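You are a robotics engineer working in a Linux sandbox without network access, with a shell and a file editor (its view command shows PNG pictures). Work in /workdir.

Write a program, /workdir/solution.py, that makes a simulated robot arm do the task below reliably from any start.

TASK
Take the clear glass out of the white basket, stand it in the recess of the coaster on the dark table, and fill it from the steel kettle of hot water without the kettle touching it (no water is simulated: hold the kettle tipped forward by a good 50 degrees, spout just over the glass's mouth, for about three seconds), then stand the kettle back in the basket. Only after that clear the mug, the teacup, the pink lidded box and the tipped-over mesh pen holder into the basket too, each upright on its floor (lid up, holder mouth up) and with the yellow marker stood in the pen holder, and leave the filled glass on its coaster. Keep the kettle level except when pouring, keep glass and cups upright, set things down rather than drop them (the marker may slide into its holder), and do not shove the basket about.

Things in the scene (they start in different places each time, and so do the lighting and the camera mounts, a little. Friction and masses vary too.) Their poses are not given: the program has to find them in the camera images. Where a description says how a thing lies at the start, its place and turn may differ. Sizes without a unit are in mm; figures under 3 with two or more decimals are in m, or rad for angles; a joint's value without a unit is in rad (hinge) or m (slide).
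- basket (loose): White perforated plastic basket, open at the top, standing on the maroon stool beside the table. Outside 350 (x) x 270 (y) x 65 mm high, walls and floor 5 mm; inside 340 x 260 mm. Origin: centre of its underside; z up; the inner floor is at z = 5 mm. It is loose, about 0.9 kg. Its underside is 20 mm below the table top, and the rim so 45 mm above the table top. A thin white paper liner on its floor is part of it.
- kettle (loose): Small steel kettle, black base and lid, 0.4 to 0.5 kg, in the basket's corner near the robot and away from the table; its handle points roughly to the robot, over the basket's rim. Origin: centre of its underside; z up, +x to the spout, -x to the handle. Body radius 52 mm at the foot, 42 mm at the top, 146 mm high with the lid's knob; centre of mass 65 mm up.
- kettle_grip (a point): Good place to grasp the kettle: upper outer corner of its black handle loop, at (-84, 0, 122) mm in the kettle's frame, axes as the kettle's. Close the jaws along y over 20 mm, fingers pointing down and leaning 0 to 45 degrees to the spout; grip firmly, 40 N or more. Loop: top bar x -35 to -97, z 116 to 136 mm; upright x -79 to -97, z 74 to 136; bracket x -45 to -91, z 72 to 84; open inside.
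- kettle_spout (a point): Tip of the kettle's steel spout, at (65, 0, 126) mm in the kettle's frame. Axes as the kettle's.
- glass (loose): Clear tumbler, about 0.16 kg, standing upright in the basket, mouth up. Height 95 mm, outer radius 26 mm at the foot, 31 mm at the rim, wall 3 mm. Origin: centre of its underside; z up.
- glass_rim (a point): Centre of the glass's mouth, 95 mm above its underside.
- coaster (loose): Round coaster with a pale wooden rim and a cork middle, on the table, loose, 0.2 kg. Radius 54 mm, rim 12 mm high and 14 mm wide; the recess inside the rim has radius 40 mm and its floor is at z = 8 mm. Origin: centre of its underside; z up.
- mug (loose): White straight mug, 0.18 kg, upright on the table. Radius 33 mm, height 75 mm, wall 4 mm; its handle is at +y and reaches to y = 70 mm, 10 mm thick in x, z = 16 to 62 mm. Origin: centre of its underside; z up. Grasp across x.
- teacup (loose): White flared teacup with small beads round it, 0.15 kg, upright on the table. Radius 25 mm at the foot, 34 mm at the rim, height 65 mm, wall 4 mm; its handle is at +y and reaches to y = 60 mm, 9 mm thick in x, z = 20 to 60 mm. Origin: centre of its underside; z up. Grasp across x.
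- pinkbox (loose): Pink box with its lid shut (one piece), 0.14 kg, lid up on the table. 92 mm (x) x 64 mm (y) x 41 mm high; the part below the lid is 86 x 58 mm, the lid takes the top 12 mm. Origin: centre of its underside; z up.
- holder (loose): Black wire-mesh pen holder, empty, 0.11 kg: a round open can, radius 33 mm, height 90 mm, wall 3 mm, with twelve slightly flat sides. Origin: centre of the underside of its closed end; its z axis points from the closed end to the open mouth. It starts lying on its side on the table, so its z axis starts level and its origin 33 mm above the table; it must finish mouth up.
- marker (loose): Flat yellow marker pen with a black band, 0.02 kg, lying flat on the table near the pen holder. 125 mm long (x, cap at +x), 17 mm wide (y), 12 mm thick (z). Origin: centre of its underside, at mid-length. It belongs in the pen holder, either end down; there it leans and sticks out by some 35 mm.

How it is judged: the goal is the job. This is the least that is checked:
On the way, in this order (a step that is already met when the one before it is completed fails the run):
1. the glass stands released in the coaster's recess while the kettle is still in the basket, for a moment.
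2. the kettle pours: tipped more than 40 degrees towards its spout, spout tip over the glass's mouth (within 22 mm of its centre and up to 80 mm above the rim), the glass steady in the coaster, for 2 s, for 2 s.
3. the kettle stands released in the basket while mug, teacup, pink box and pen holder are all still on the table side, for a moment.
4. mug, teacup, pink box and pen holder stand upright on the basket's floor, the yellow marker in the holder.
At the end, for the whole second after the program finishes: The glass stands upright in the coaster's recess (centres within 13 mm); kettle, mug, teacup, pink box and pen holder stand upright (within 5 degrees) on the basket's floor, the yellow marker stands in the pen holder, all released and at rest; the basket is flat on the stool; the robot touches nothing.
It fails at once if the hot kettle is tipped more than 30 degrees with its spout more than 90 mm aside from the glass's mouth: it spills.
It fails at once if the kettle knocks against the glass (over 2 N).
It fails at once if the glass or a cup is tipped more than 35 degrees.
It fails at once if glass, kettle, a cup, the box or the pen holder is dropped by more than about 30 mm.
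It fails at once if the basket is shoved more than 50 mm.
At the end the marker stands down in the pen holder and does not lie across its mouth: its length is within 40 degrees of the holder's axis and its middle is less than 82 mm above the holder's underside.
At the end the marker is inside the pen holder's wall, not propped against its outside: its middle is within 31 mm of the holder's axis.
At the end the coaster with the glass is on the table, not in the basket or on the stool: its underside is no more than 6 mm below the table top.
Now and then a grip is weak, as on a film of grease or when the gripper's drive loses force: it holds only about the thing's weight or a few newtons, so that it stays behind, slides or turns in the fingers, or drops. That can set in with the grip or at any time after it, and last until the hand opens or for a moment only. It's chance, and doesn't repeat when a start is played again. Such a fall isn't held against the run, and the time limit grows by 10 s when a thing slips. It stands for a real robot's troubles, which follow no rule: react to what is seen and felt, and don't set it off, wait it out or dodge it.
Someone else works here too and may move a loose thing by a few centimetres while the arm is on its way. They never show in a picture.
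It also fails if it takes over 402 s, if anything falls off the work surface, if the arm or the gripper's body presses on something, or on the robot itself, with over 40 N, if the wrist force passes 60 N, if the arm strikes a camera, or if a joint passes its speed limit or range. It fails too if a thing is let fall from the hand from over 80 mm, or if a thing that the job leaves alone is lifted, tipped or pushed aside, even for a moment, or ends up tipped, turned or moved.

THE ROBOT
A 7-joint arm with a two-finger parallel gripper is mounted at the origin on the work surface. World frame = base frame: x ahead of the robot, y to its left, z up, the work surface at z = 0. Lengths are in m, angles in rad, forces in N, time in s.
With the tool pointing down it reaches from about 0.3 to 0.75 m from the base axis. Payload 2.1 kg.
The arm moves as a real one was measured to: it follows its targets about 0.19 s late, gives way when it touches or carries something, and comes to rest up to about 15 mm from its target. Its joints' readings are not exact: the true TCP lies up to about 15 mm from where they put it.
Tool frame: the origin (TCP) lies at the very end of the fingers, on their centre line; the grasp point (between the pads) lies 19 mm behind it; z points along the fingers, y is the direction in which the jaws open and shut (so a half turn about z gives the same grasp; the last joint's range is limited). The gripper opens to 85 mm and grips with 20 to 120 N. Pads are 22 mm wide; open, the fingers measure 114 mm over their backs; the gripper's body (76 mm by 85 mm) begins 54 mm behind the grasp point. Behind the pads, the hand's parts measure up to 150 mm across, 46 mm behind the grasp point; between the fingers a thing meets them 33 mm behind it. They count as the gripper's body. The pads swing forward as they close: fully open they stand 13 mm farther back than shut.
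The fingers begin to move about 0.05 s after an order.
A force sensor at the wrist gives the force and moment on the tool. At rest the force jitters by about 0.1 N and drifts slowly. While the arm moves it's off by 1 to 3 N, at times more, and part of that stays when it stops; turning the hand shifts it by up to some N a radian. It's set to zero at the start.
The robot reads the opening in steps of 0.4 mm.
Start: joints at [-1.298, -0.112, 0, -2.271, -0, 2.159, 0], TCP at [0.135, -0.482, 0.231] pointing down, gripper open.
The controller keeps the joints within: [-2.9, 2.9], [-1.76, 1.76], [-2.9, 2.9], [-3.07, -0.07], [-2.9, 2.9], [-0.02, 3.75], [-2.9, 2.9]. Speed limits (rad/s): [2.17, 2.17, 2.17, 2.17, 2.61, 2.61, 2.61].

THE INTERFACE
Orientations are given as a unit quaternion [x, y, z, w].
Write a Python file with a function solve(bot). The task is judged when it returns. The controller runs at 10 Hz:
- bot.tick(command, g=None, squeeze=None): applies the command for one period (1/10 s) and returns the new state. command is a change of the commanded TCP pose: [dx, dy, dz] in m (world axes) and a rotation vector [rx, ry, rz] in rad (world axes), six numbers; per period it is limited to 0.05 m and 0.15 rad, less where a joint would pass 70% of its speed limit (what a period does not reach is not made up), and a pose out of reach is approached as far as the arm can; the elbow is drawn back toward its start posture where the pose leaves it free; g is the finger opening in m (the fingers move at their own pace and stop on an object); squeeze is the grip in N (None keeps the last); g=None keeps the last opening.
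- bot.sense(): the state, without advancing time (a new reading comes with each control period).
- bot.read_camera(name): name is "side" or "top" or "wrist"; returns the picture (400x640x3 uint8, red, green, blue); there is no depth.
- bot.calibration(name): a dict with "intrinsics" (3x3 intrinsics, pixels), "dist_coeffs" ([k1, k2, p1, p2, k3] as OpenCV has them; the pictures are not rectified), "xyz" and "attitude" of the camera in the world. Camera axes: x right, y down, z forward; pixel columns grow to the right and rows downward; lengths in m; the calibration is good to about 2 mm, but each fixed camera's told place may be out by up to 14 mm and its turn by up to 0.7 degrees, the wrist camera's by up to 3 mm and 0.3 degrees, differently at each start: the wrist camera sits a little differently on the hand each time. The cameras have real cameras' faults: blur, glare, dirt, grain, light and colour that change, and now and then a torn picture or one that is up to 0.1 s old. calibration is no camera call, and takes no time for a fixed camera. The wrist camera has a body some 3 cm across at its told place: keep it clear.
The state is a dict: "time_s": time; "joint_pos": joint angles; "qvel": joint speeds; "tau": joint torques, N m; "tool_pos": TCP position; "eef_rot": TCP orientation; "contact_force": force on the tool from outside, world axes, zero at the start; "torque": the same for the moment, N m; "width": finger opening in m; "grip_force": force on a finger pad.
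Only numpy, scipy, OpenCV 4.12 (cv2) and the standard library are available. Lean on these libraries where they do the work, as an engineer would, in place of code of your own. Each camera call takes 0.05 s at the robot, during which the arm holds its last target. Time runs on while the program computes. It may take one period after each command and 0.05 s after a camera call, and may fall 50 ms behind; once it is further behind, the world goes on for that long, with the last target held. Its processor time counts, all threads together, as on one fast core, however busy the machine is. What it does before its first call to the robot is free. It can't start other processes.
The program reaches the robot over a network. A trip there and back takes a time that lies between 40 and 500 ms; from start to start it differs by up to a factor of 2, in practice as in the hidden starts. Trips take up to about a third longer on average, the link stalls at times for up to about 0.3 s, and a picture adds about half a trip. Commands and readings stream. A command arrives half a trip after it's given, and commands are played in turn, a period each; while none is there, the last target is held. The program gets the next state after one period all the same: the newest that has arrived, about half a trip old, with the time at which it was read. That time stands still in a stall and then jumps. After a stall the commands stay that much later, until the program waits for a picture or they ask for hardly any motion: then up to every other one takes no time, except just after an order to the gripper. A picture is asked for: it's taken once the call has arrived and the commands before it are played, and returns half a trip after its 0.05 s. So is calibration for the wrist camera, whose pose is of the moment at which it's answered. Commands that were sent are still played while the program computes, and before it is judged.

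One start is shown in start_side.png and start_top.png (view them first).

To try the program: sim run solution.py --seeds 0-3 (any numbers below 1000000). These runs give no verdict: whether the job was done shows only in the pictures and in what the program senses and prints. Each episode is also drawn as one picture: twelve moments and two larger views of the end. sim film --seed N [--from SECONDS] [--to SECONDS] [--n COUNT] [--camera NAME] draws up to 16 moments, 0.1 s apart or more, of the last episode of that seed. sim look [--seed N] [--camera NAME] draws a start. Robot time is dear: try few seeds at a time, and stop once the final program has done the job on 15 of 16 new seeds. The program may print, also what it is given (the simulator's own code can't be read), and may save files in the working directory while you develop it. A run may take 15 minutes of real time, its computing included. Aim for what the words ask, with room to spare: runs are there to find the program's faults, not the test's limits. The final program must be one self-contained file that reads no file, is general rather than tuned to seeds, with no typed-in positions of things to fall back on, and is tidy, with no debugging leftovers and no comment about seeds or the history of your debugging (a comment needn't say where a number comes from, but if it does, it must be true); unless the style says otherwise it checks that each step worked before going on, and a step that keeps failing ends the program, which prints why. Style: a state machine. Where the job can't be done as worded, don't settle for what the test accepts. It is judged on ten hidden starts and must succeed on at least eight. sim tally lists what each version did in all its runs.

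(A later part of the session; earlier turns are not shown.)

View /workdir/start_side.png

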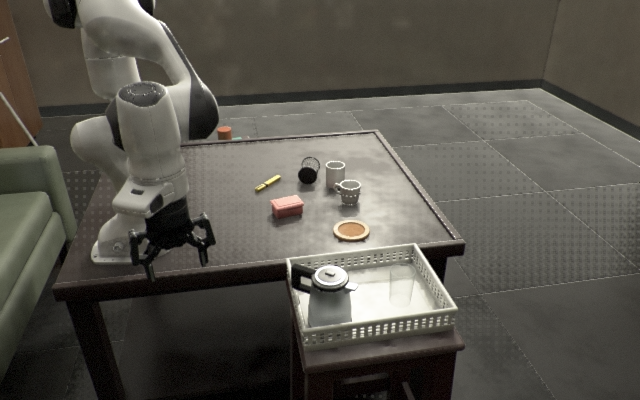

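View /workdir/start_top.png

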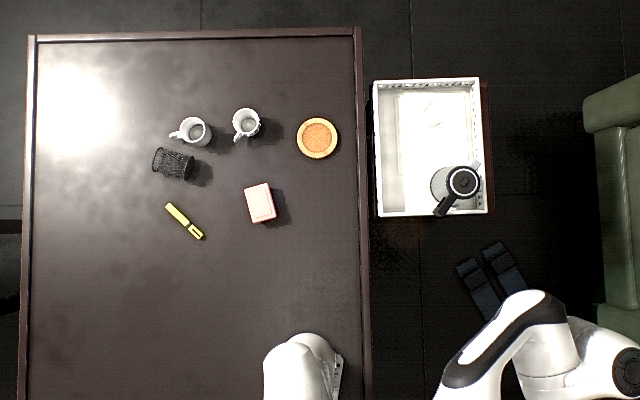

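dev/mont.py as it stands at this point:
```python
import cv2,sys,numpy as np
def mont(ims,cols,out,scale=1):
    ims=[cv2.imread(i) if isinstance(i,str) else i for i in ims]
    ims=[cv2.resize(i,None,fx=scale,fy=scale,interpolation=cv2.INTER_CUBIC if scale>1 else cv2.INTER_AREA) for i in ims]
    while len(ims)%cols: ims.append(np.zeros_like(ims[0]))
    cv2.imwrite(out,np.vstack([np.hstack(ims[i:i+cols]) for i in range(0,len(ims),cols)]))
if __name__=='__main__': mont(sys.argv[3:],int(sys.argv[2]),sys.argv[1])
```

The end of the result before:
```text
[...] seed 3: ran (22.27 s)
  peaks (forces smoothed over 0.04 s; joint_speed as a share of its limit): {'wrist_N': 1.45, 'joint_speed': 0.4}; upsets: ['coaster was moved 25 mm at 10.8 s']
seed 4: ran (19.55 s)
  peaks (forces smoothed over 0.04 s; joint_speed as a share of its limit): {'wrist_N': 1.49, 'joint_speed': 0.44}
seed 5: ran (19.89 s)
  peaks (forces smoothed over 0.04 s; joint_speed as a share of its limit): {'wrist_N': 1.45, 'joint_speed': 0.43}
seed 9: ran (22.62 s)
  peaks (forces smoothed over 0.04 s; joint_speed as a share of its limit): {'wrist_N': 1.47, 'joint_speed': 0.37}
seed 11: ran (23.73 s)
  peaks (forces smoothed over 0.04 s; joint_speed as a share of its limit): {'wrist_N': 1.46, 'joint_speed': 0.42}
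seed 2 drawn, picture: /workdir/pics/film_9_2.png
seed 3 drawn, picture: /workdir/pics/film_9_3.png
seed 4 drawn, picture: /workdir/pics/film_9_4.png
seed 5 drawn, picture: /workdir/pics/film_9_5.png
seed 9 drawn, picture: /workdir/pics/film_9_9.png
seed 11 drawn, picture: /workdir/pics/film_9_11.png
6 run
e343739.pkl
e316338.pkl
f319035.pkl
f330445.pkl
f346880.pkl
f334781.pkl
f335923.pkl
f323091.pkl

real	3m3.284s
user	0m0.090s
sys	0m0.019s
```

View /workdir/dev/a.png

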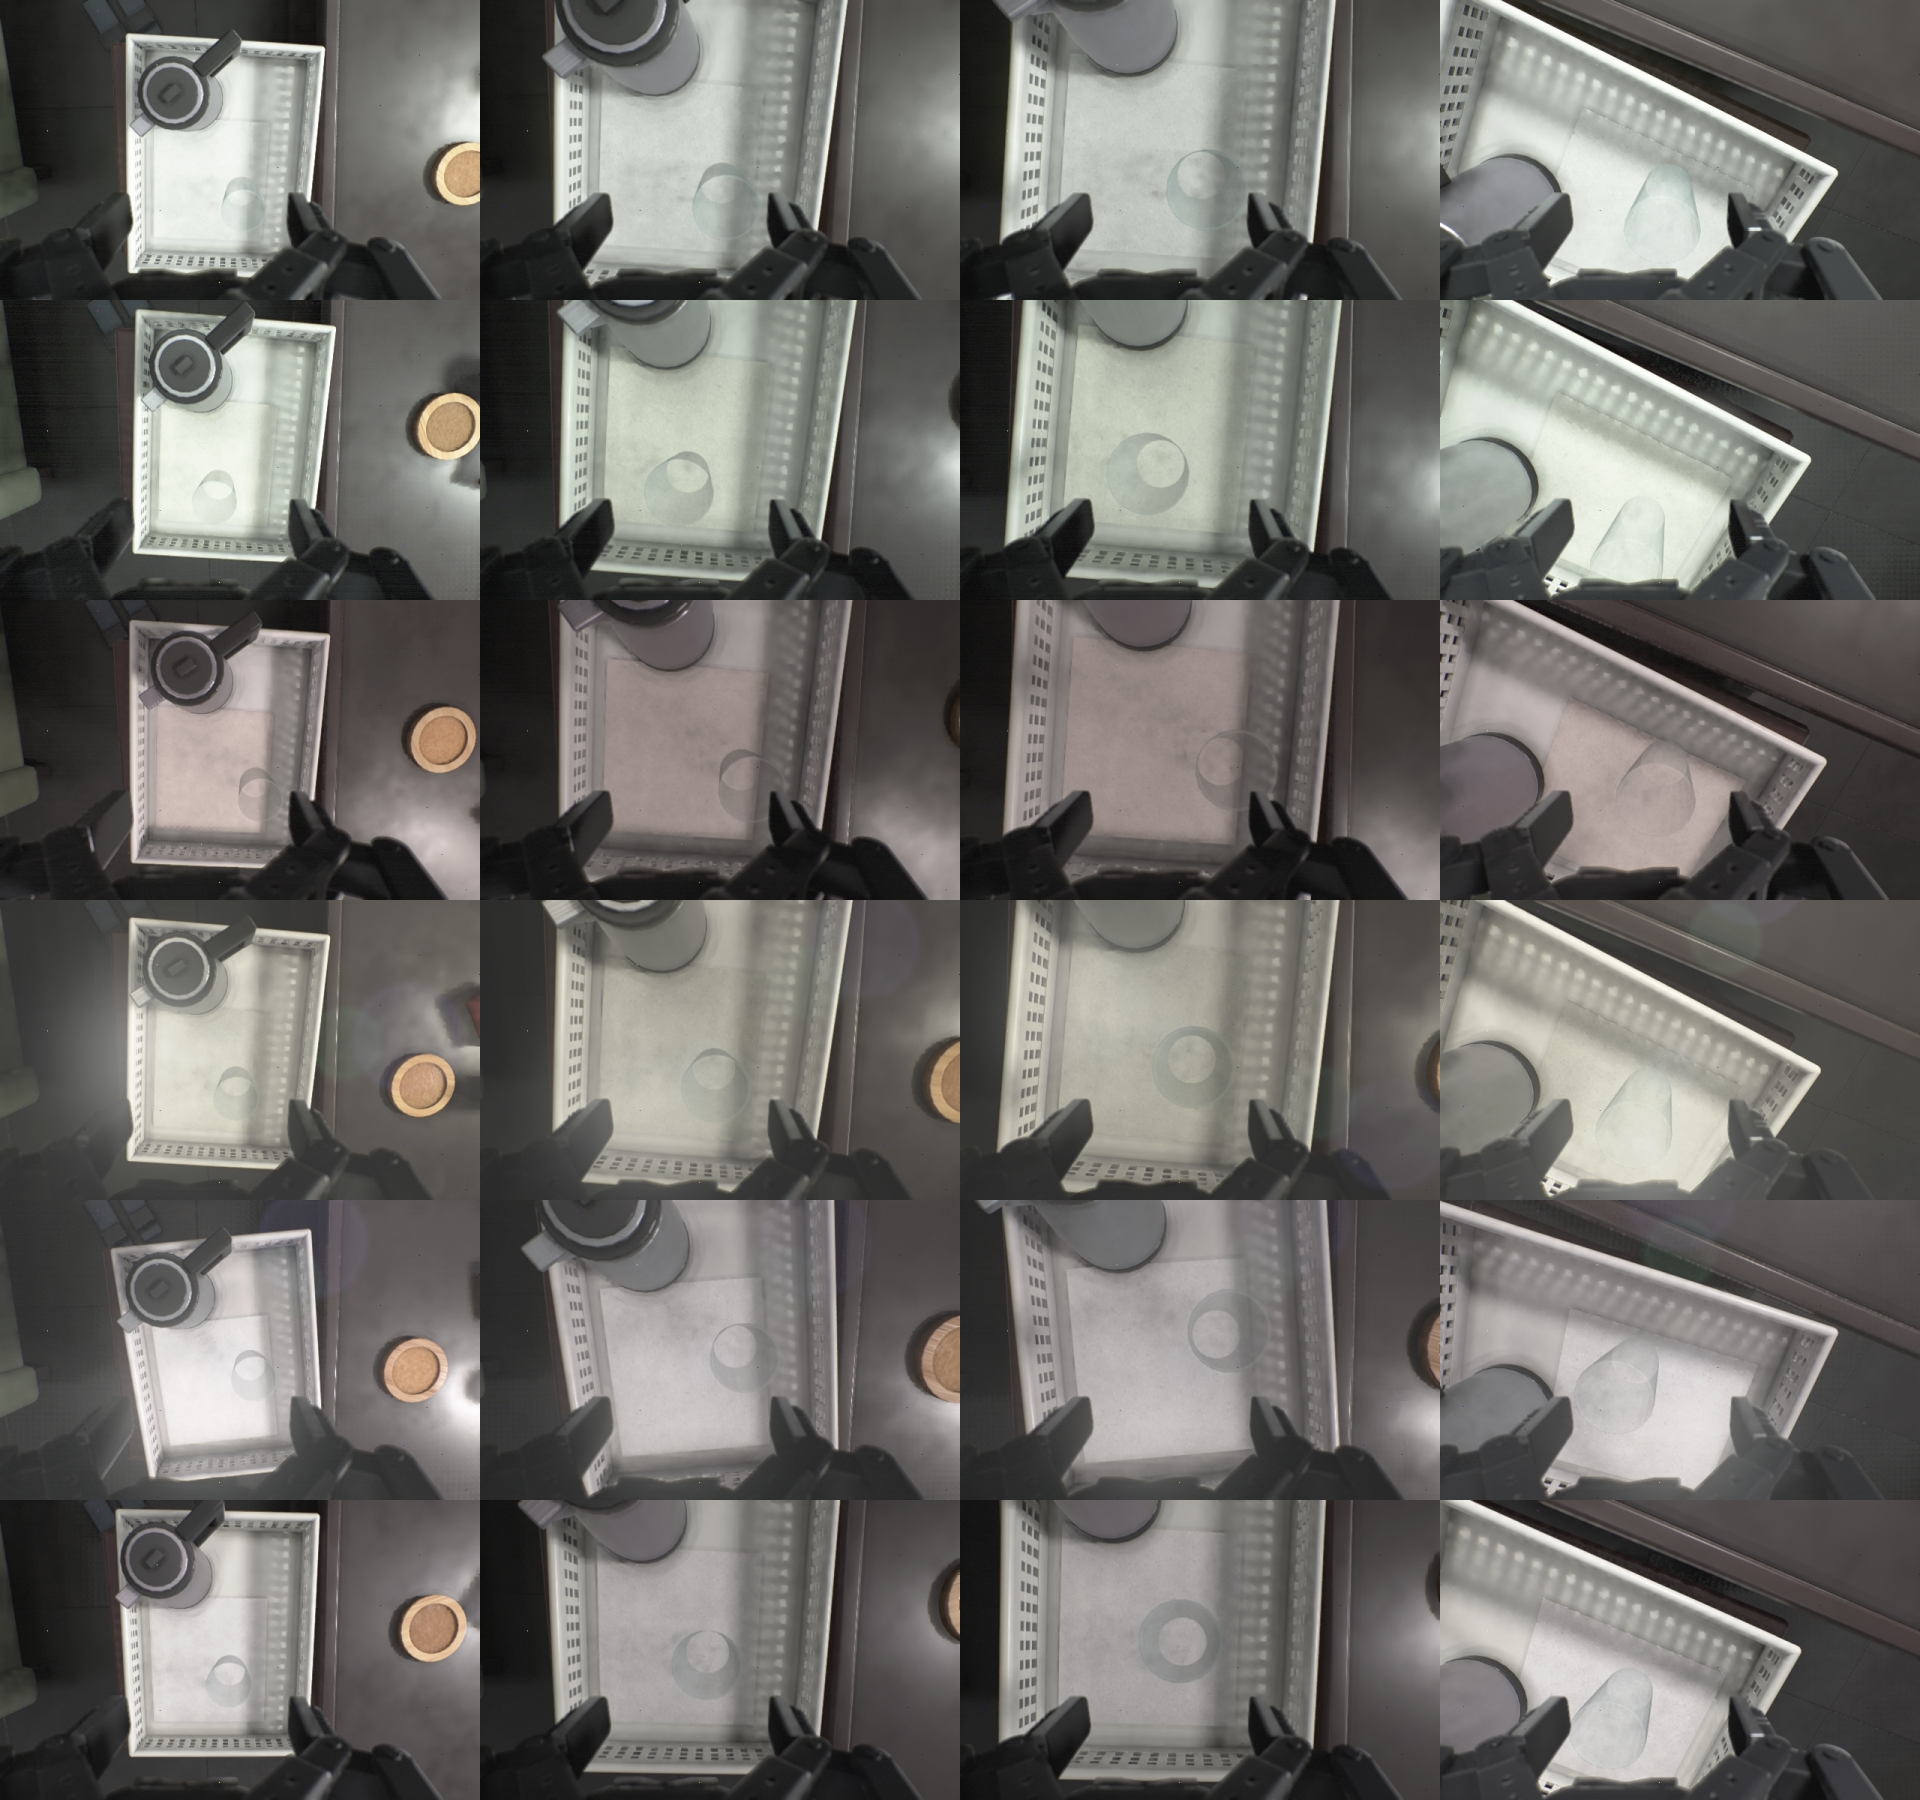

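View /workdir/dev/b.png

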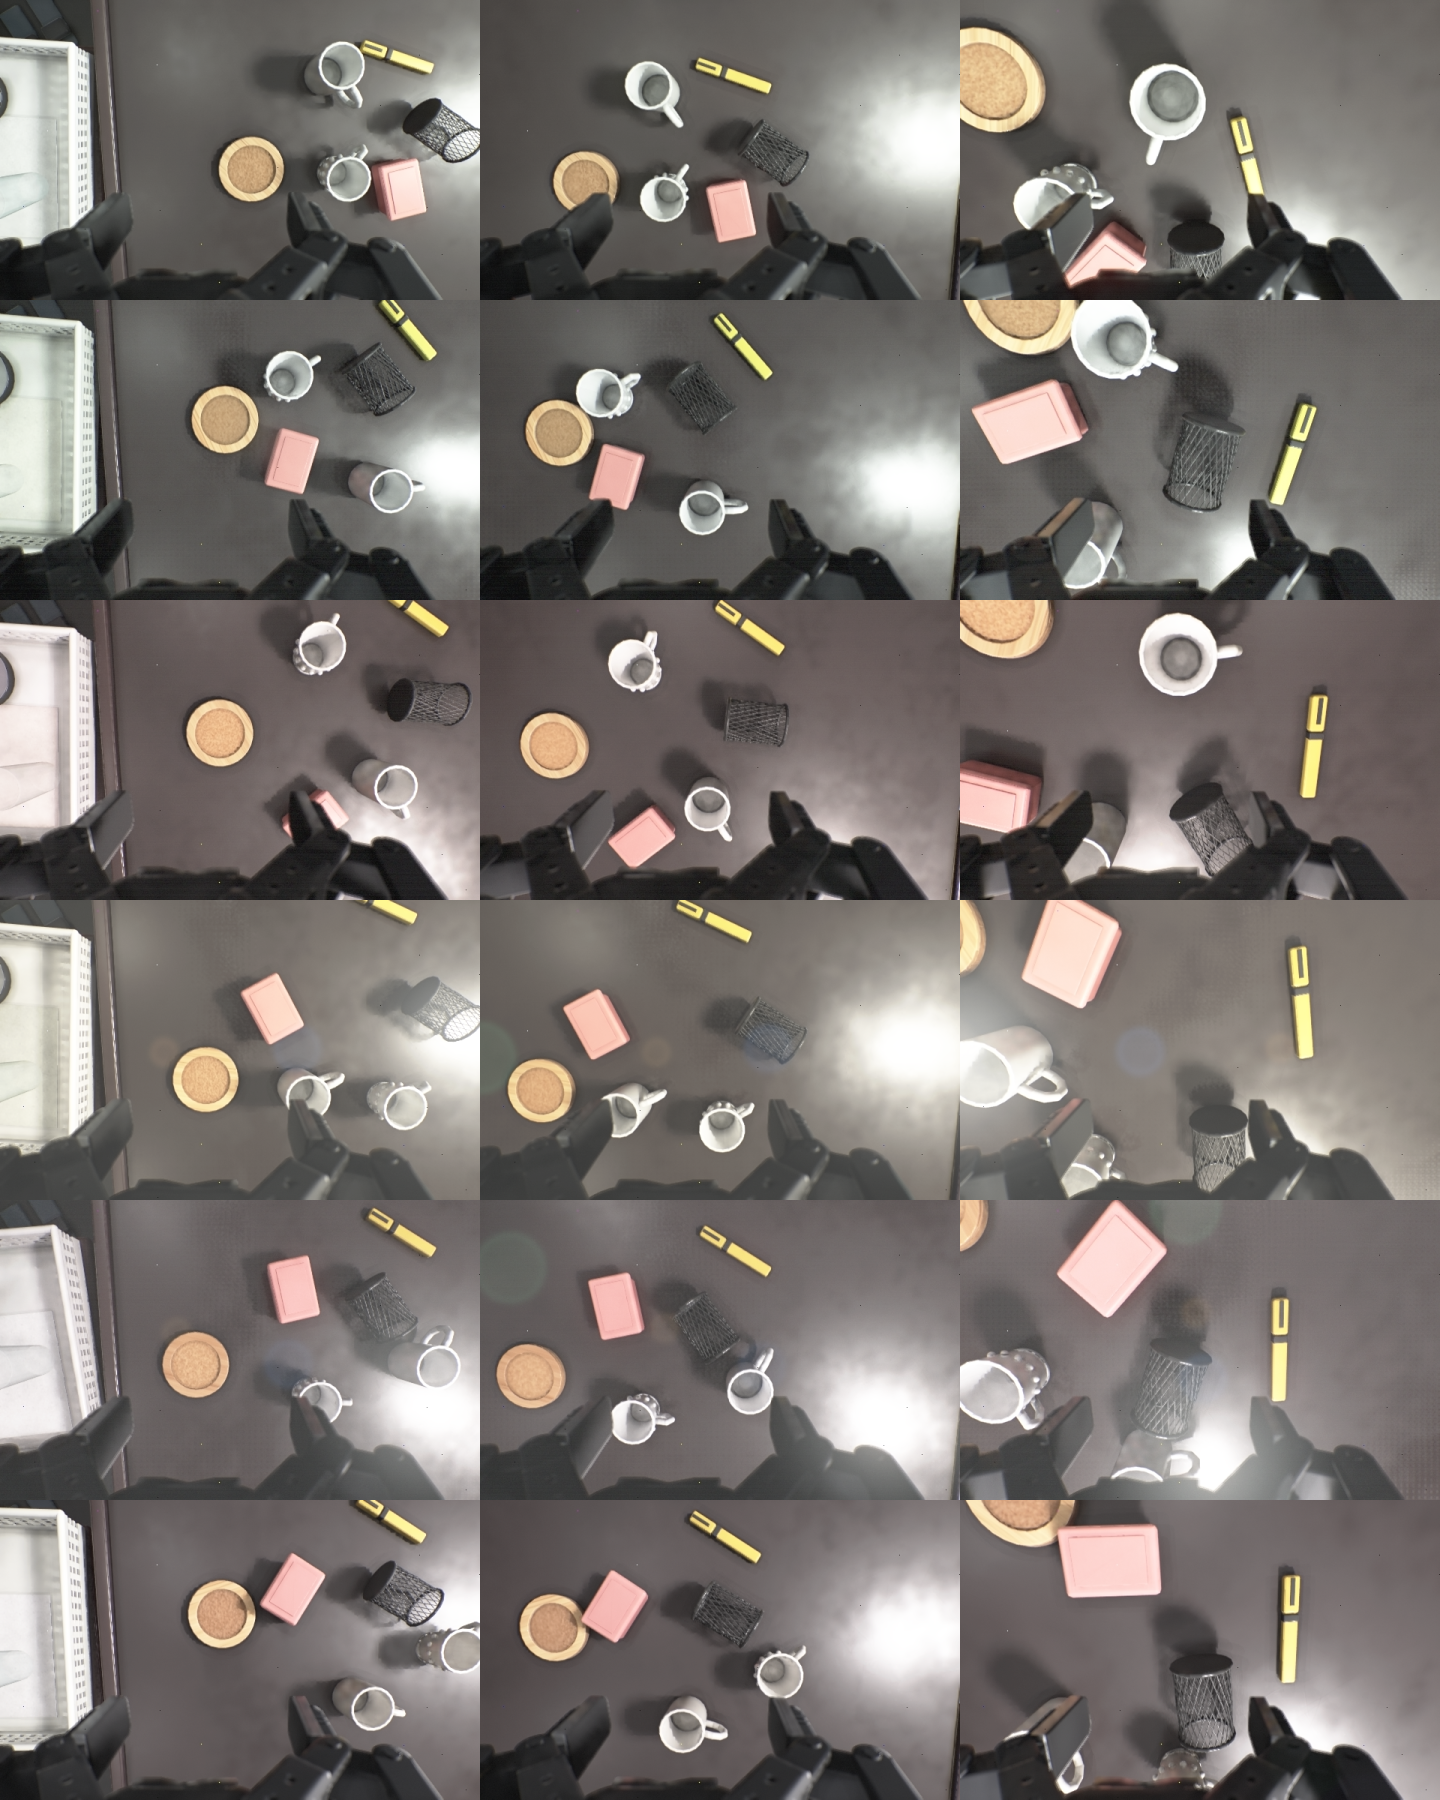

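```bash
cd /workdir; cat > dev/vision.py <<'E'
import itertools
from dataclasses import dataclass, field
from functools import cached_property

import cv2
import numpy as np
from scipy import ndimage
from scipy.spatial.transform import Rotation

cv2.setNumThreads(1)
UP = np.array([0.0, 0.0, 1.0])


# ---------------------------------------------------------------------------- poses

def turn(axis, angle):
    return Rotation.from_euler(axis, angle).as_matrix()


def rotvec(matrix):
    return Rotation.from_matrix(matrix).as_rotvec()


def wrap(angle, period=2 * np.pi):
    return (angle + period / 2) % period - period / 2


def bearing(vector):
    return np.arctan2(vector[1], vector[0])


def along(yaw):
    return np.array([np.cos(yaw), np.sin(yaw), 0.0])


class Pose:
    def __init__(self, p=(0, 0, 0), R=np.eye(3)):
        self.p, self.R = np.array(p, float), np.array(R, float)

    @classmethod
    def read(cls, position, quaternion):
        return cls(position, Rotation.from_quat(quaternion).as_matrix())

    def __mul__(self, other):
        return Pose(self.at(other.p), self.R @ other.R)

    def inv(self):
        return Pose(-self.R.T @ self.p, self.R.T)

    def at(self, points):
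        return np.asarray(points) @ self.R.T + self.p

    def shifted(self, offset):
        return Pose(self.p + offset, self.R)

    def at_height(self, z):
        return Pose([*self.p[:2], z], self.R)

    def towards(self, other, share):
        step = Rotation.from_rotvec(share * rotvec(other.R @ self.R.T)).as_matrix()
        return Pose(self.p + share * (other.p - self.p), step @ self.R)

    def gap(self, other):
        """The translation and rotation vector, in world axes, that lead to the other pose."""
        return np.r_[other.p - self.p, rotvec(other.R @ self.R.T)]

    def moved(self, step):
        return Pose(self.p + step[:3], Rotation.from_rotvec(step[3:]).as_matrix() @ self.R)

    @property
    def yaw(self):
        return bearing(self.R[:, 0])

    @property
    def tilt(self):
        return np.arccos(np.clip(self.R[2, 2], -1, 1))


# ---------------------------------------------------------------------------- shapes

class Shape:
    """The edges and tell-tale surfaces by which a thing is recognised. Built in mm."""

    def __init__(self, faint=False, mouth=(1, 0), period=None):
        self.faint = faint                    # its edges barely rise above the grain
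        self.mouth = np.array(mouth) / 1000   # radius and height of the disc that hides things
        self.period = period                  # the turn about the vertical that looks the same
        self.rows, self.walls, self.patches = [], [], {}

    def edge(self, point, tangent, faces, weight, through):
        """An edge point shows if one of its faces does; through = +1 / -1: only inside /
        outside the mouth."""
        self.rows.append(np.r_[np.array(point) / 1000, tangent, *faces, weight, through])

    def line(self, a, b, faces=(UP, -UP), weight=1.0, through=0, step=5):
        a, b = np.array(a, float), np.array(b, float)
        length = np.linalg.norm(b - a)
        count = max(2, round(length / step))
        for share in (np.arange(count) + 0.5) / count:
            self.edge(a + share * (b - a), (b - a) / length, faces, weight, through)
        return self

    def ring(self, radius, z, flare=None, weight=1.0, through=0):
        """A circle about z; with a flare (dr/dz) it shows only where the wall on it does."""
        for angle in np.linspace(0, 2 * np.pi, round(radius * 1.2), endpoint=False):
            out = along(angle)
            faces = (UP, -UP) if flare is None else (out - flare * UP, -UP)
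            self.edge(radius * out + z * UP, np.cross(UP, out), faces, weight, through)
        return self

    def wall(self, r0, z0, r1, z1, weight=1.0):
        """The two outlines of a cone about z."""
        count = round((z1 - z0) / 5)
        for share, side in itertools.product((np.arange(count) + 0.5) / count, (-1, 1)):
            self.walls.append([(r0 + share * (r1 - r0)) / 1000, (z0 + share * (z1 - z0)) / 1000,
                               (r1 - r0) / (z1 - z0), side, weight])
        return self

    def block(self, low, high, weight=1.0, through=0, step=5):
        limits, axes = np.array([low, high], float), np.eye(3)
        for k, (a, b) in itertools.product(range(3), itertools.product((0, 1), repeat=2)):
            i, j = (k + 1) % 3, (k + 2) % 3
            ends = limits.copy()
            ends[:, i], ends[:, j] = limits[a, i], limits[b, j]
            faces = ((2 * a - 1) * axes[i], (2 * b - 1) * axes[j])
            self.line(*ends, faces, weight, through, step)
        return self

    def patch(self, cue, points, normals, weight):
        """Surface points at which a cue of the picture (see View.cue) should be strong."""
        points = np.array(points, float) / 1000
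        self.patches[cue] = (points, np.broadcast_to(normals, points.shape), weight)
        return self

    @cached_property
    def table(self):
        return np.array(self.rows, np.float32).T

    def contour(self, eye):
        """Points, tangents (N x 3 x M) and weights (N x M) as seen from N places of the eye."""
        t = self.table
        points, count = t[:3], len(eye)
        shown = ((eye @ t[6:9] > (t[6:9] * points).sum(0))
                 | (eye @ t[9:12] > (t[9:12] * points).sum(0)))
        inner = np.flatnonzero(t[13])
        if len(inner):
            p = points[:, inner]
            share = (np.float32(self.mouth[1]) - p[2]) / (eye[:, 2:] - p[2])
            reach = np.hypot(p[0] + share * (eye[:, :1] - p[0]), p[1] + share * (eye[:, 1:2] - p[1]))
            shown[:, inner] &= (self.mouth[0] - reach) * t[13, inner] > 0
        parts = [(np.broadcast_to(points, (count, *points.shape)),
                  np.broadcast_to(t[3:6], (count, *points.shape)), shown * t[12])]
        if self.walls:
            radius, z, flare, side, weight = np.array(self.walls, np.float32).T
            ratio = (radius + flare * (eye[:, 2:] - z)) / (np.hypot(eye[:, :1], eye[:, 1:2]) + 1e-6)
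            angle = np.arctan2(eye[:, 1:2], eye[:, :1]) + side * np.arccos(np.clip(ratio, -1, 1))
            c, s, one = np.cos(angle), np.sin(angle), np.ones_like(angle)
            parts.append((np.stack([radius * c, radius * s, z * one], 1),
                          np.stack([flare * c, flare * s, one], 1), (abs(ratio) < 1) * weight))
        return [np.concatenate(part, -1) for part in zip(*parts)]


def spread(xs, ys, zs):
    return list(itertools.product(xs, ys, zs))


def cup_shape(foot, rim, height, handle=None):
    shape = Shape(mouth=(rim - 3, height), period=2 * np.pi if handle else None)
    shape.ring(rim, height, weight=1.5).ring(rim - 4, height, weight=0.7)
    shape.ring(foot, 0, flare=(rim - foot) / height).wall(foot, 0, rim, height)
    shape.ring(foot - 3.5, 5, weight=0.7, through=1)
    if handle:
        reach, half, low, high = handle
        for x in (-half, half):
            shape.line((x, rim + 2, high - 3), (x, reach - 3, high - 6), weight=1.5, through=-1, step=3)
        shape.line((-half, reach, (low + high) / 2 + 4), (half, reach, (low + high) / 2 + 4), through=-1)
    return shape


def holder_shape(lying):
    shape = Shape(period=2 * np.pi if lying else None)
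    shape.ring(33.5, 90, weight=1.5).ring(33, 0, flare=0, weight=1.5).wall(32, 4, 32, 86, weight=0.7)
    shape.ring(30, 90, weight=0.5)
    around = np.array([along(a) for a in np.linspace(0, 2 * np.pi, 12, endpoint=False)])
    shape.patch("mesh", [32 * out + z * UP for z in (15, 45, 75) for out in around],
                np.tile(around, (3, 1)), 0.3)
    return shape.patch("plain", [r * out for r in (8, 18) for out in around], -UP, 0.15)


def kettle_shape():
    shape = Shape(mouth=(43, 131), period=2 * np.pi)
    shape.ring(35, 137).ring(29.5, 137).ring(43, 130, weight=0.7)
    shape.ring(52, 1, flare=-0.08, weight=0.7, through=-1).wall(52, 8, 43, 120, weight=0.4)
    shape.block((-96, -9.5, 117), (-38, 9.5, 135), weight=1.2)
    for y in (-8, 8):
        shape.line((46, y, 121), (64, y, 127))
    return shape.line((65, -8, 127), (65, 8, 127))


def basket_shape():
    shape = Shape(period=np.pi)
    for half_x, half_y, weight in ((176, 136, 1.0), (168, 128, 0.3)):
        corners = np.array([(1, 1, 0), (-1, 1, 0), (-1, -1, 0), (1, -1, 0)]) * (half_x, half_y, 0)
        for a, b in zip(corners, np.roll(corners, 1, 0)):
            shape.line(a + 64 * UP, b + 64 * UP, weight=weight, step=15)
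    return shape


SHAPES = {
    "basket": basket_shape(),
    "kettle": kettle_shape(),
    "glass": Shape(faint=True).ring(31, 95).ring(26, 0).wall(26, 0, 31, 95),
    "coaster": Shape().ring(54, 11).ring(40, 12)
    .patch("warm", spread((-25, 0, 25), (-25, 0, 25), [8]), UP, 0.15),
    "mug": cup_shape(33, 33, 75, (70, 5, 16, 62)),
    "teacup": cup_shape(25, 34, 65, (60, 4.5, 20, 60)),
    "pinkbox": Shape(period=np.pi).block((-45.5, -31.5, 30), (45.5, 31.5, 40))
    .patch("pink", spread((-35, 0, 35), (-22, 0, 22), [41]), UP, 0.25),
    "holder": holder_shape(lying=False),
    "lying holder": holder_shape(lying=True),
    "marker": Shape(period=np.pi).block((-62, -8, 1), (62, 8, 11))
    .patch("yellow", spread((-55, -40, -25, -10, 5, 58), [0], [12]), UP, 0.3),
}
BARE_CUPS = {"mug": cup_shape(33, 33, 75), "teacup": cup_shape(25, 34, 65)}
LYING = turn("y", np.pi / 2)   # a lying holder with its mouth towards +x


# ---------------------------------------------------------------------------- pictures

# Outline, in pixels of the wrist picture, of what the open hand hides.
HAND_OUTLINE = np.array([(0, 322), (50, 316), (85, 310), (140, 258), (176, 256), (182, 312),
                         (142, 376), (170, 368), (326, 368), (372, 330), (372, 256), (416, 256),
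                         (450, 308), (550, 320), (625, 400), (0, 400)], np.int32)


class View:
    """One picture with the pose of its camera; scores guesses at a shape's pose."""

    def __init__(self, picture, calibration, camera, hidden=HAND_OUTLINE):
        self.K, self.camera = np.array(calibration["intrinsics"], float), camera
        self.image = cv2.undistort(picture, self.K, np.array(calibration["dist_coeffs"], float))
        self.free = np.zeros(picture.shape[:2], np.float32)
        self.free[4:-4, 4:-4] = 1
        if hidden is not None:
            cv2.fillPoly(self.free, [hidden], 0)
        self.maps = {}

    @cached_property
    def edges(self):
        """Strength of the thinned edges, and cosine and sine of twice their direction."""
        mix = np.float32([[1 / 3, 1 / 3, 1 / 3], [0.4, -0.4, 0], [0.2, 0.2, -0.4]])
        smooth = cv2.GaussianBlur(cv2.transform(self.image.astype(np.float32), mix), (0, 0), 1.0)
        gx, gy = (cv2.Sobel(smooth, -1, *order, scale=1 / 8) for order in ((1, 0), (0, 1)))
        thin = cv2.Canny((gx * 100).astype(np.int16), (gy * 100).astype(np.int16), 25, 25,
                         L2gradient=True) > 0
        xx, yy, xy = (cv2.transform(a * b, np.ones((1, 3))) for a, b in ((gx, gx), (gy, gy), (gx, gy)))
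        power = xx + yy + 1e-6
        return power * thin * self.free, (yy - xx) / power, -2 * xy / power

    def field(self, faint, blur):
        """Per pixel: the direction of the edges nearby, as a vector of length up to 1."""
        if (faint, blur) not in self.maps:
            power, c, s = self.edges
            weight = power / (power + (0.7 if faint else 2.5) ** 2)
            x, y = (cv2.GaussianBlur(weight * part, (0, 0), blur) * (2.5 * blur) for part in (c, s))
            scale = self.free / np.maximum(1, cv2.magnitude(x, y))
            self.maps[faint, blur] = cv2.merge([x * scale, y * scale, self.free])
        return self.maps[faint, blur]

    def cue(self, name):
        """Per pixel, from 0 to 1: how pink, yellow, warm, mesh-like or plain it is."""
        if name not in self.maps:
            r, g, b = cv2.split(cv2.blur(self.image, (3, 3)).astype(np.float32) + 10)
            if name in ("mesh", "plain"):
                power = self.edges[0]
                busy = cv2.GaussianBlur(power / (power + 4), (0, 0), 2.5) / 0.16
                value = busy if name == "mesh" else 1 - busy
            elif name == "pink":
                value = ((r - g) - abs(g - b)) / r / 0.15
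            elif name == "yellow":
                value = ((g - b) - abs(r - g)) / g / 0.2
            else:
                value = (r - b) / r / 0.25
            self.maps[name] = cv2.merge([np.clip(value, 0, 1) * self.free, self.free])
        return self.maps[name]

    def sample(self, layers, x, y):
        u, v = (np.float32(self.K[i, i]) * w + np.float32(self.K[i, 2]) for i, w in enumerate((x, y)))
        return cv2.remap(layers, u, v, cv2.INTER_LINEAR)

    def project(self, points):
        local = self.camera.inv().at(points) @ self.K.T
        return local[..., :2] / np.maximum(local[..., 2:], 0.01)

    def evidence(self, shape, R, p, blur):
        """For N poses, per kind of evidence: what is found, and how much was looked for."""
        R = (self.camera.R.T @ R).astype(np.float32)
        p = ((p - self.camera.p) @ self.camera.R).astype(np.float32)[:, :, None]
        eye = -(R * p).sum(1)

        def flatten(points):
            q = R @ points + p
            depth = np.maximum(q[:, 2], 0.01)
            return q[:, 0] / depth, q[:, 1] / depth

        def tally(weight, found, free):
            return (weight * found).sum(1), (weight * (0.25 + 0.75 * free)).sum(1)

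        points, tangents, weight = shape.contour(eye)
        x, y = flatten(points)
        t = R @ tangents
        dx, dy = t[:, 0] - x * t[:, 2], t[:, 1] - y * t[:, 2]
        square = dx * dx + dy * dy + 1e-6
        seen = self.sample(self.field(shape.faint, blur), x, y)
        match = (seen[..., 0] * (dx * dx - dy * dy) + seen[..., 1] * 2 * dx * dy) / square
        result = [tally(weight * np.sqrt(square), np.maximum(match, -0.3), seen[..., 2])]
        for cue, (points, normals, _) in shape.patches.items():
            facing = (eye @ normals.T - (points * normals).sum(1)) / np.linalg.norm(p, axis=1)
            seen = self.sample(self.cue(cue), *flatten(points.T.astype(np.float32)))
            result.append(tally(np.clip(facing - 0.15, 0, 1), seen[..., 0], seen[..., 1]))
        return np.array(result)


def score(shape, views, R, p, blur):
    """How well N poses of a shape fit the pictures: about 0 for chance, 1 for perfect."""
    shares = [weight for _, _, weight in shape.patches.values()]
    shares = np.array([1 - sum(shares), *shares])
    scores = []
    for i in range(0, len(p), 400):
        total = sum(view.evidence(shape, R[i:i + 400], p[i:i + 400], blur) for view in views)
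        scores.append(shares @ (total[:, 0] / (total[:, 1] + 0.2)))
    return np.concatenate(scores)


def refine(shape, views, pose, freedom, blurs=(3, 3, 1.6, 1.6, 1, 1, 1), stiffness=0.01):
    """Cross-entropy search round a pose. Each row of freedom is one way it may be off
    (shift and rotation vector, about one standard deviation). Returns score and pose."""
    random = np.random.default_rng(0)
    freedom = np.array(freedom, float)
    mean, cover = np.zeros(len(freedom)), np.eye(len(freedom))
    count = 30 * len(freedom)
    for blur in blurs:
        tries = random.multivariate_normal(mean, cover, count)
        tries[0] = mean
        steps = tries @ freedom
        R = Rotation.from_rotvec(steps[:, 3:]).as_matrix() @ pose.R
        value = score(shape, views, R, pose.p + steps[:, :3], blur) - stiffness * (tries ** 2).sum(1)
        best = tries[np.argsort(-value)[:count // 8]]
        mean, cover = best.mean(0), 1.2 * np.cov(best.T) + 0.08 * cover
    pose = pose.moved(mean @ freedom)
    return score(shape, views, pose.R[None], pose.p[None], 1)[0], pose


def standing_freedom(shape, height=0.003):
    rows = np.diag([0.004, 0.004, height, 0, 0, 0.04 if shape is SHAPES["basket"] else 0.1])
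    return rows[[0, 1, 2, 5] if shape.period else [0, 1, 2]]


def search(shape, views, centre, extent, step, yaws=(0,), rest=np.eye(3), keep=3, allowed=None):
    """Grid search over a level area, then refinement. Returns (score, pose), best first."""
    xs, ys = (np.arange(-half, half + 1e-6, step) for half in np.broadcast_to(extent, 2))
    grid = np.stack(np.meshgrid(xs, ys, [0], indexing="ij"), -1).reshape(-1, 3) + centre
    chosen = np.flatnonzero(allowed(grid)) if allowed else np.arange(len(grid))
    if not len(chosen):
        return []
    values = np.full((len(yaws), len(grid)), -1.0)
    for row, yaw in zip(values, yaws):
        R = np.broadcast_to(turn("z", yaw) @ rest, (len(chosen), 3, 3))
        row[chosen] = score(shape, views, R, grid[chosen], 3)
    top = values.max(0).reshape(len(xs), len(ys))
    peaks = np.flatnonzero((top == ndimage.maximum_filter(top, 5)) & (top > -1))
    found = []
    for i in peaks[np.argsort(-top.ravel()[peaks])][:keep]:
        guess = Pose(grid[i], turn("z", yaws[values[:, i].argmax()]) @ rest)
        found.append(refine(shape, views, guess, standing_freedom(shape)))
    return sorted(found, key=lambda item: -item[0])
E
cat > dev/util.py <<'E'
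import pickle,glob,sys,time
import numpy as np,cv2
from mont import mont
np.set_printoptions(precision=4,suppress=True,linewidth=170)
def draw(im,view,shape,pose,col=(0,0,255),sc=1):
    eye=pose.inv().at(view.camera.p)[None].astype(np.float32)
    P,T,W=shape.contour(eye)
    for u in view.project(pose.at(P[0].T[W[0]>0])):
        if abs(u).max()<5000: cv2.circle(im,(int(round((u[0]+.5)*sc-.5)),int(round((u[1]+.5)*sc-.5))),1,col,-1)
E
cat > dev/t1.py <<'E'
from util import *
from vision import *
out=[];out2=[]
for f in sorted(glob.glob('../data/f*'))+sorted(glob.glob('../data/e*')):
    sh=[s for s in pickle.load(open(f,'rb'))[0] if s['name']=='wrist']
    V=[View(s['im'],s['cal'],Pose.read(s['cal']['xyz'],s['cal']['attitude'])) for s in sh]
    e='/e' in f
    print(f);res={}
    def rep(n,r,t):
        print('  %-12s %.2fs'%(n,time.time()-t),' | '.join('%.2f %s %.0f'%(s,np.round(p.p*1000),np.degrees(p.yaw if 'ly' not in n else bearing(p.R[:,2]))) for s,p in r)); res[n]=r[0][1]
    t=time.time();rep('basket',search(SHAPES['basket'],V[:1],[.52,-.36,-.02],.07,.007,np.radians(np.arange(-15,16,3)),keep=2),t)
    B=res['basket']
    t=time.time();rep('kettle',search(SHAPES['kettle'],V[:1],B.at([-.09,-.05,.005]),.06,.005,np.radians(np.arange(-90,11,12)),keep=2),t)
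    t=time.time();rep('glass',search(SHAPES['glass'],V[1:3] if not e else V[2:4],B.at([0.03,0,.005]),(.12,.1),.003),t)
    t=time.time();rep('glass1',search(SHAPES['glass'],V[3:4],res['glass'].p,(.05,.05),.003),t)
    S=V[4:6] if not e else V[5:7]
    for n in ['coaster','mug','teacup','pinkbox','marker','lying holder']:
        t=time.time();sp=BARE_CUPS.get(n,SHAPES[n]);ly='ly' in n
        yaws=np.arange(0,sp.period,np.radians(20 if ly else 10)) if sp.period else [0]
        al=None
        for cue in sp.patches:
            if cue in('pink','yellow','mesh'):
                def al(g,cue=cue):
                    v=0
                    for w in S:
                        u=w.project(g+[0,0,{'pink':.041,'yellow':.012,'mesh':0}[cue]]).astype(np.float32)
                        v=np.maximum(v,cv2.remap(w.cue(cue),u[None,:,0],u[None,:,1],1)[0,:,0])
                    return v>.4
        if ly: al=None
        r=search(sp,S,[.52,.17,.033*ly],(.26,.33),.008 if ly else .005,yaws,LYING if ly else np.eye(3),allowed=al)
        if n in BARE_CUPS:
            r=sorted([search(SHAPES[n],S,p.p,0,1,np.radians(np.arange(0,360,8)))[0] for s,p in r],key=lambda x:-x[0])
        rep(n,r,t)
    for i,o in((0,out),(2,out),(4,out2),(5,out2),(6,out2)):
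        im=V[i].image[...,::-1].copy()
        for n in res:
            if n in SHAPES: draw(im,V[i],SHAPES[n],res[n],(255,0,0) if n=='mug' else (0,0,255))
        o.append(im)
mont(out,4,'a.png',.78);mont(out2[:18],3,'b.png',.8)
E
cd dev; OMP_NUM_THREADS=1 python3 t1.py
```

```text
../data/f319035.pkl
  basket       0.60s 0.46 [ 565. -357.  -18.] -4 | 0.33 [ 497. -335.  -20.] 0
  kettle       0.68s 0.67 [ 456. -399.  -16.] -50 | 0.14 [ 526. -348.  -13.] 5
  glass        0.74s 0.42 [ 620. -318.  -15.] 0 | 0.18 [ 518. -280.  -13.] 0 | 0.17 [ 480. -274.  -14.] 0
  glass1       0.22s 0.45 [ 620. -315.  -16.] 0 | 0.22 [ 634. -350.  -16.] 0 | 0.15 [ 570. -332.  -15.] 0
  coaster      1.42s 0.68 [603.  60.  -2.] 0 | 0.24 [650. 311.   1.] 0 | 0.15 [448. 189.  -0.] 0
  mug          1.92s 0.42 [449. 186.  -5.] -54 | 0.33 [610. 199.  -4.] 42 | 0.23 [589.  58.  -1.] -46
  teacup       1.55s 0.43 [453. 188.   1.] -54 | 0.38 [617. 203.  -3.] 51 | 0.26 [596.  60.  -6.] -49
  pinkbox      0.82s 0.55 [648. 308.  -3.] 13 | 0.22 [641. 251.  -1.] 3 | 0.22 [671. 267.  -0.] 43
  marker       0.66s 0.59 [431. 310.   1.] 71 | 0.48 [441. 339.   3.] 71 | 0.26 [581. 107.   1.] 57
  lying holder 8.93s 0.59 [520. 326.  31.] 57 | 0.45 [568. 408.  29.] -121 | 0.43 [628.  32.  34.] 139
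../data/f323091.pkl
  basket       0.43s 0.56 [ 524. -344.  -20.] -5 | 0.51 [ 494. -341.  -20.] -5
  kettle       0.75s 0.67 [ 426. -384.  -18.] -51 | 0.14 [ 371. -344.  -15.] -90
  glass        0.79s 0.53 [ 606. -362.  -11.] 0 | 0.17 [ 496. -269.  -16.] 0 | 0.17 [ 440. -306.  -16.] 0
  glass1       0.26s 0.54 [ 606. -359.  -10.] 0 | 0.22 [ 656. -322.  -11.] 0 | 0.17 [ 556. -348.  -11.] 0
  coaster      1.10s 0.66 [520.  19.  -2.] 0 | 0.25 [589. 121.  -0.] 0 | 0.17 [443. 293.  -1.] 0
  mug          1.90s 0.46 [629. 262.  -3.] 1 | 0.34 [465. 120.  -3.] 28 | 0.22 [522.  23.   1.] -76
  teacup       1.83s 0.49 [460. 114.  -2.] 23 | 0.43 [631. 267.  -0.] 2 | 0.27 [518.  23.  -7.] -85
  pinkbox      0.90s 0.53 [587. 124.  -3.] 163 | 0.21 [620. 230.  -1.] 77 | 0.08 [ 355. -161.    0.] 49
  marker       0.59s 0.75 [381. 322.  -6.] 42 | 0.28 [525.  67.   1.] 20 | 0.28 [505.  67.   0.] 169
  lying holder 8.35s 0.46 [503. 286.  31.] -142 | 0.45 [435. 231.  30.] 40 | 0.44 [565.  23.  33.] 164
../data/f330445.pkl
  basket       0.42s 0.52 [ 537. -350.  -18.] -4 | 0.35 [ 499. -332.  -19.] 0
  kettle       0.60s 0.62 [ 428. -382.  -16.] -57 | 0.15 [ 504. -395.  -13.] -49
  glass        0.63s 0.48 [ 603. -295.  -14.] 0 | 0.19 [ 642. -264.  -14.] 0 | 0.14 [ 618. -260.  -13.] 0
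  glass1       0.24s 0.50 [ 607. -290.  -16.] 0 | 0.19 [ 652. -242.  -15.] 0 | 0.16 [ 603. -328.  -15.] 0
  coaster      1.25s 0.62 [543.   9.   0.] 0 | 0.28 [711. 158.   2.] 0 | 0.17 [639. 284.   0.] 0
  mug          1.98s 0.44 [625. 270.  -6.] -56 | 0.36 [421. 159.  -8.] 56 | 0.18 [539.  16.   1.] -161
  teacup       1.76s 0.45 [632. 271.   3.] -58 | 0.44 [419. 161.  -5.] 57 | 0.23 [543.  39.  -3.] -159
  pinkbox      12.02s 0.57 [693. 164.   5.] 129 | 0.33 [651. 134.  -2.] 130 | 0.29 [498. 346.  -0.] 83
  marker       0.38s 0.63 [356. 335.  -3.] 56 | 0.51 [378. 369.  -3.] 57 | 0.21 [540.  56.   0.] 19
  lying holder 8.34s 0.50 [493. 297.  31.] 84 | 0.46 [508. 385.  31.] -99 | 0.45 [500.  33.  33.] -20
../data/f334781.pkl
  basket       0.31s 0.52 [ 536. -353.  -18.] -6 | 0.41 [ 538. -327.  -20.] -6
  kettle       0.37s 0.63 [ 429. -391.  -15.] -60 | 0.14 [ 382. -340.  -13.] -90
  glass        0.44s 0.51 [ 601. -328.  -12.] 0 | 0.18 [ 469. -385.  -12.] 0 | 0.15 [ 483. -368.  -13.] 0
  glass1       0.17s 0.54 [ 601. -323.  -12.] 0 | 0.18 [ 550. -288.  -14.] 0 | 0.16 [ 595. -373.  -12.] 0
  coaster      1.09s 0.62 [619. -16.   2.] 0 | 0.29 [511.  87.  -0.] 0 | 0.17 [682. 309.  -0.] 0
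  mug          1.94s 0.41 [638. 137.  -0.] 24 | 0.28 [660. 289.  -6.] 33 | 0.18 [612.   5.  -2.] -37
  teacup       1.55s 0.41 [638. 141.  -0.] 25 | 0.40 [664. 291.  -4.] 39 | 0.26 [606.  -8.  -5.] -161
  pinkbox      0.68s 0.68 [511.  95.   0.] 28 | 0.11 [ 355. -162.    0.] 150 | 0.09 [519. 161.  -0.] 13
  marker       0.63s 0.58 [345. 278.  -1.] 66 | 0.27 [606.  34.   2.] 46 | 0.23 [669.  -6.   1.] 77
  lying holder 8.99s 0.55 [488. 323.  30.] 60 | 0.47 [534. 402.  30.] -120 | 0.40 [652.   7.  30.] -160
../data/f335923.pkl
  basket       0.36s 0.47 [ 565. -349.  -16.] 5 | 0.31 [ 497. -329.  -19.] 5
  kettle       0.56s 0.64 [ 453. -411.  -12.] -52 | 0.13 [ 529. -396.  -11.] -30
  glass        0.65s 0.54 [ 573. -303.  -10.] 0 | 0.15 [ 475. -320.  -12.] 0 | 0.14 [ 633. -312.  -11.] 0
  glass1       0.19s 0.57 [ 576. -296.  -10.] 0 | 0.14 [ 527. -285.  -11.] 0 | 0.13 [ 535. -269.  -12.] 0
  coaster      1.06s 0.60 [593. -32.   2.] 0 | 0.25 [479. 118.  -0.] 0 | 0.14 [672. 161.   1.] 0
  mug          1.72s 0.39 [596. 330.  -3.] 57 | 0.29 [651. 158.  -3.] -143 | 0.21 [585. -21.   1.] -169
  teacup       1.70s 0.40 [655. 157.  -2.] -153 | 0.39 [607. 335.  -2.] 62 | 0.23 [587.   2.  -0.] -139
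  pinkbox      4.48s 0.63 [483. 127.  -1.] 11 | 0.26 [496.  66.   0.] 10 | 0.22 [473.  65.  -1.] 2
  marker       0.21s 0.63 [387. 305.  -1.] 60
  lying holder 8.70s 0.44 [630. -24.  32.] -179 | 0.44 [570. -58.  32.] 55 | 0.43 [546. -42.  32.] 20
../data/f346880.pkl
  basket       0.33s 0.47 [ 526. -358.  -15.] -1 | 0.44 [ 489. -357.  -15.] -2
  kettle       0.45s 0.60 [ 419. -415.  -12.] -47 | 0.12 [ 497. -346.  -10.] -18
  glass        0.46s 0.48 [ 581. -338.  -10.] 0 | 0.15 [ 513. -283.  -11.] 0 | 0.15 [ 435. -334.   -9.] 0
  glass1       0.19s 0.56 [ 581. -332.   -9.] 0 | 0.17 [ 630. -298.  -10.] 0 | 0.15 [ 533. -296.  -10.] 0
  coaster      1.07s 0.62 [512.  14.   5.] 0 | 0.28 [480. 116.   0.] 0 | 0.20 [682. 246.   1.] 0
  mug          2.11s 0.35 [660. 234.   1.] -9 | 0.32 [579. 376.   1.] 41 | 0.22 [513.  20.  -2.] -6
  teacup       1.56s 0.39 [582. 378.  -1.] 45 | 0.38 [666. 234.   5.] -0 | 0.25 [511.  19.  -4.] -173
  pinkbox      8.87s 0.64 [478. 122.   2.] 147 | 0.27 [444.  62.   1.] 59 | 0.22 [518.  25.  -0.] 18
  marker       0.64s 0.62 [364. 287.  -1.] 58 | 0.21 [551.  44.  -0.] 108 | 0.18 [464.  11.  -1.] 111
  lying holder 8.92s 0.60 [462. 256.  31.] 59 | 0.50 [508. 336.  29.] -119 | 0.44 [558.  23.  33.] -178
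../data/e316338.pkl
  basket       0.47s 0.63 [ 539. -347.  -11.] 2 | 0.45 [ 454. -355.  -21.] 2
  kettle       0.52s 0.61 [ 440. -414.  -13.] -42 | 0.11 [ 436. -343.   -6.] -8
  glass        0.53s 0.45 [ 585. -303.   -8.] 0 | 0.18 [ 455. -369.   -4.] 0 | 0.18 [ 453. -301.   -5.] 0
  glass1       0.14s 0.60 [ 587. -303.  -11.] 0 | 0.21 [ 635. -285.   -7.] 0 | 0.19 [ 603. -289.   -9.] 0
  coaster      1.34s 0.59 [505. -35.   2.] 0 | 0.24 [524. 136.  -1.] 0 | 0.19 [718. 152.  -0.] 0
  mug          1.96s 0.47 [584. 362.  -0.] 62 | 0.40 [684. 155.   0.] -46 | 0.28 [500. -12.   0.] -154
  teacup       1.70s 0.50 [688. 155.   3.] -43 | 0.44 [586. 367.  -0.] 66 | 0.33 [502.  -7.  -2.] -161
  pinkbox      1.01s 0.73 [527. 133.  -1.] 138 | 0.33 [566. 183.   0.] 139 | 0.28 [485. 146.   0.] 41
  marker       0.65s 0.54 [326. 343.  -1.] 81 | 0.39 [333. 384.  -0.] 81 | 0.27 [551. -15.   0.] 90
  lying holder 9.42s 0.53 [419. 305.  31.] 44 | 0.50 [484. 368.  30.] -136 | 0.45 [461. -40.  33.] 21
../data/e343739.pkl
  basket       0.36s 0.49 [ 571. -350.  -20.] -1 | 0.43 [ 571. -372.  -21.] -2
  kettle       0.50s 0.63 [ 453. -388.  -17.] -59 | 0.10 [ 419. -441.  -15.] -78
  glass        0.51s 0.41 [ 654. -379.  -14.] 0 | 0.19 [ 531. -250.  -15.] 0 | 0.15 [ 552. -253.  -15.] 0
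  glass1       0.09s 0.50 [ 655. -378.  -15.] 0 | 0.20 [ 683. -395.  -15.] 0 | 0.20 [ 683. -328.  -15.] 0
  coaster      1.26s 0.49 [555. -68.   4.] 0 | 0.20 [509.  66.  -1.] 0 | 0.18 [611. 185.   1.] 0
  mug          1.93s 0.38 [598. 170.   1.] 27 | 0.33 [500.  86.   4.] 55 | 0.25 [547. -40.   3.] -160
  teacup       1.80s 0.35 [504.  80.   4.] 53 | 0.31 [601. 171.   3.] 30 | 0.24 [546. -38.  -5.] -166
  pinkbox      0.97s 0.20 [640. 231.  -0.] 163 | 0.19 [658. 225.  -1.] 161 | 0.19 [597. 273.  -0.] 52
  marker       0.57s 0.32 [363. 326.   1.] 64 | 0.32 [355. 305.   1.] 61 | 0.21 [571. -36.   0.] 122
  lying holder 9.16s 0.50 [503. 337.  32.] 44 | 0.49 [562. 406.  33.] -126 | 0.37 [589. -47.  34.] -178
```

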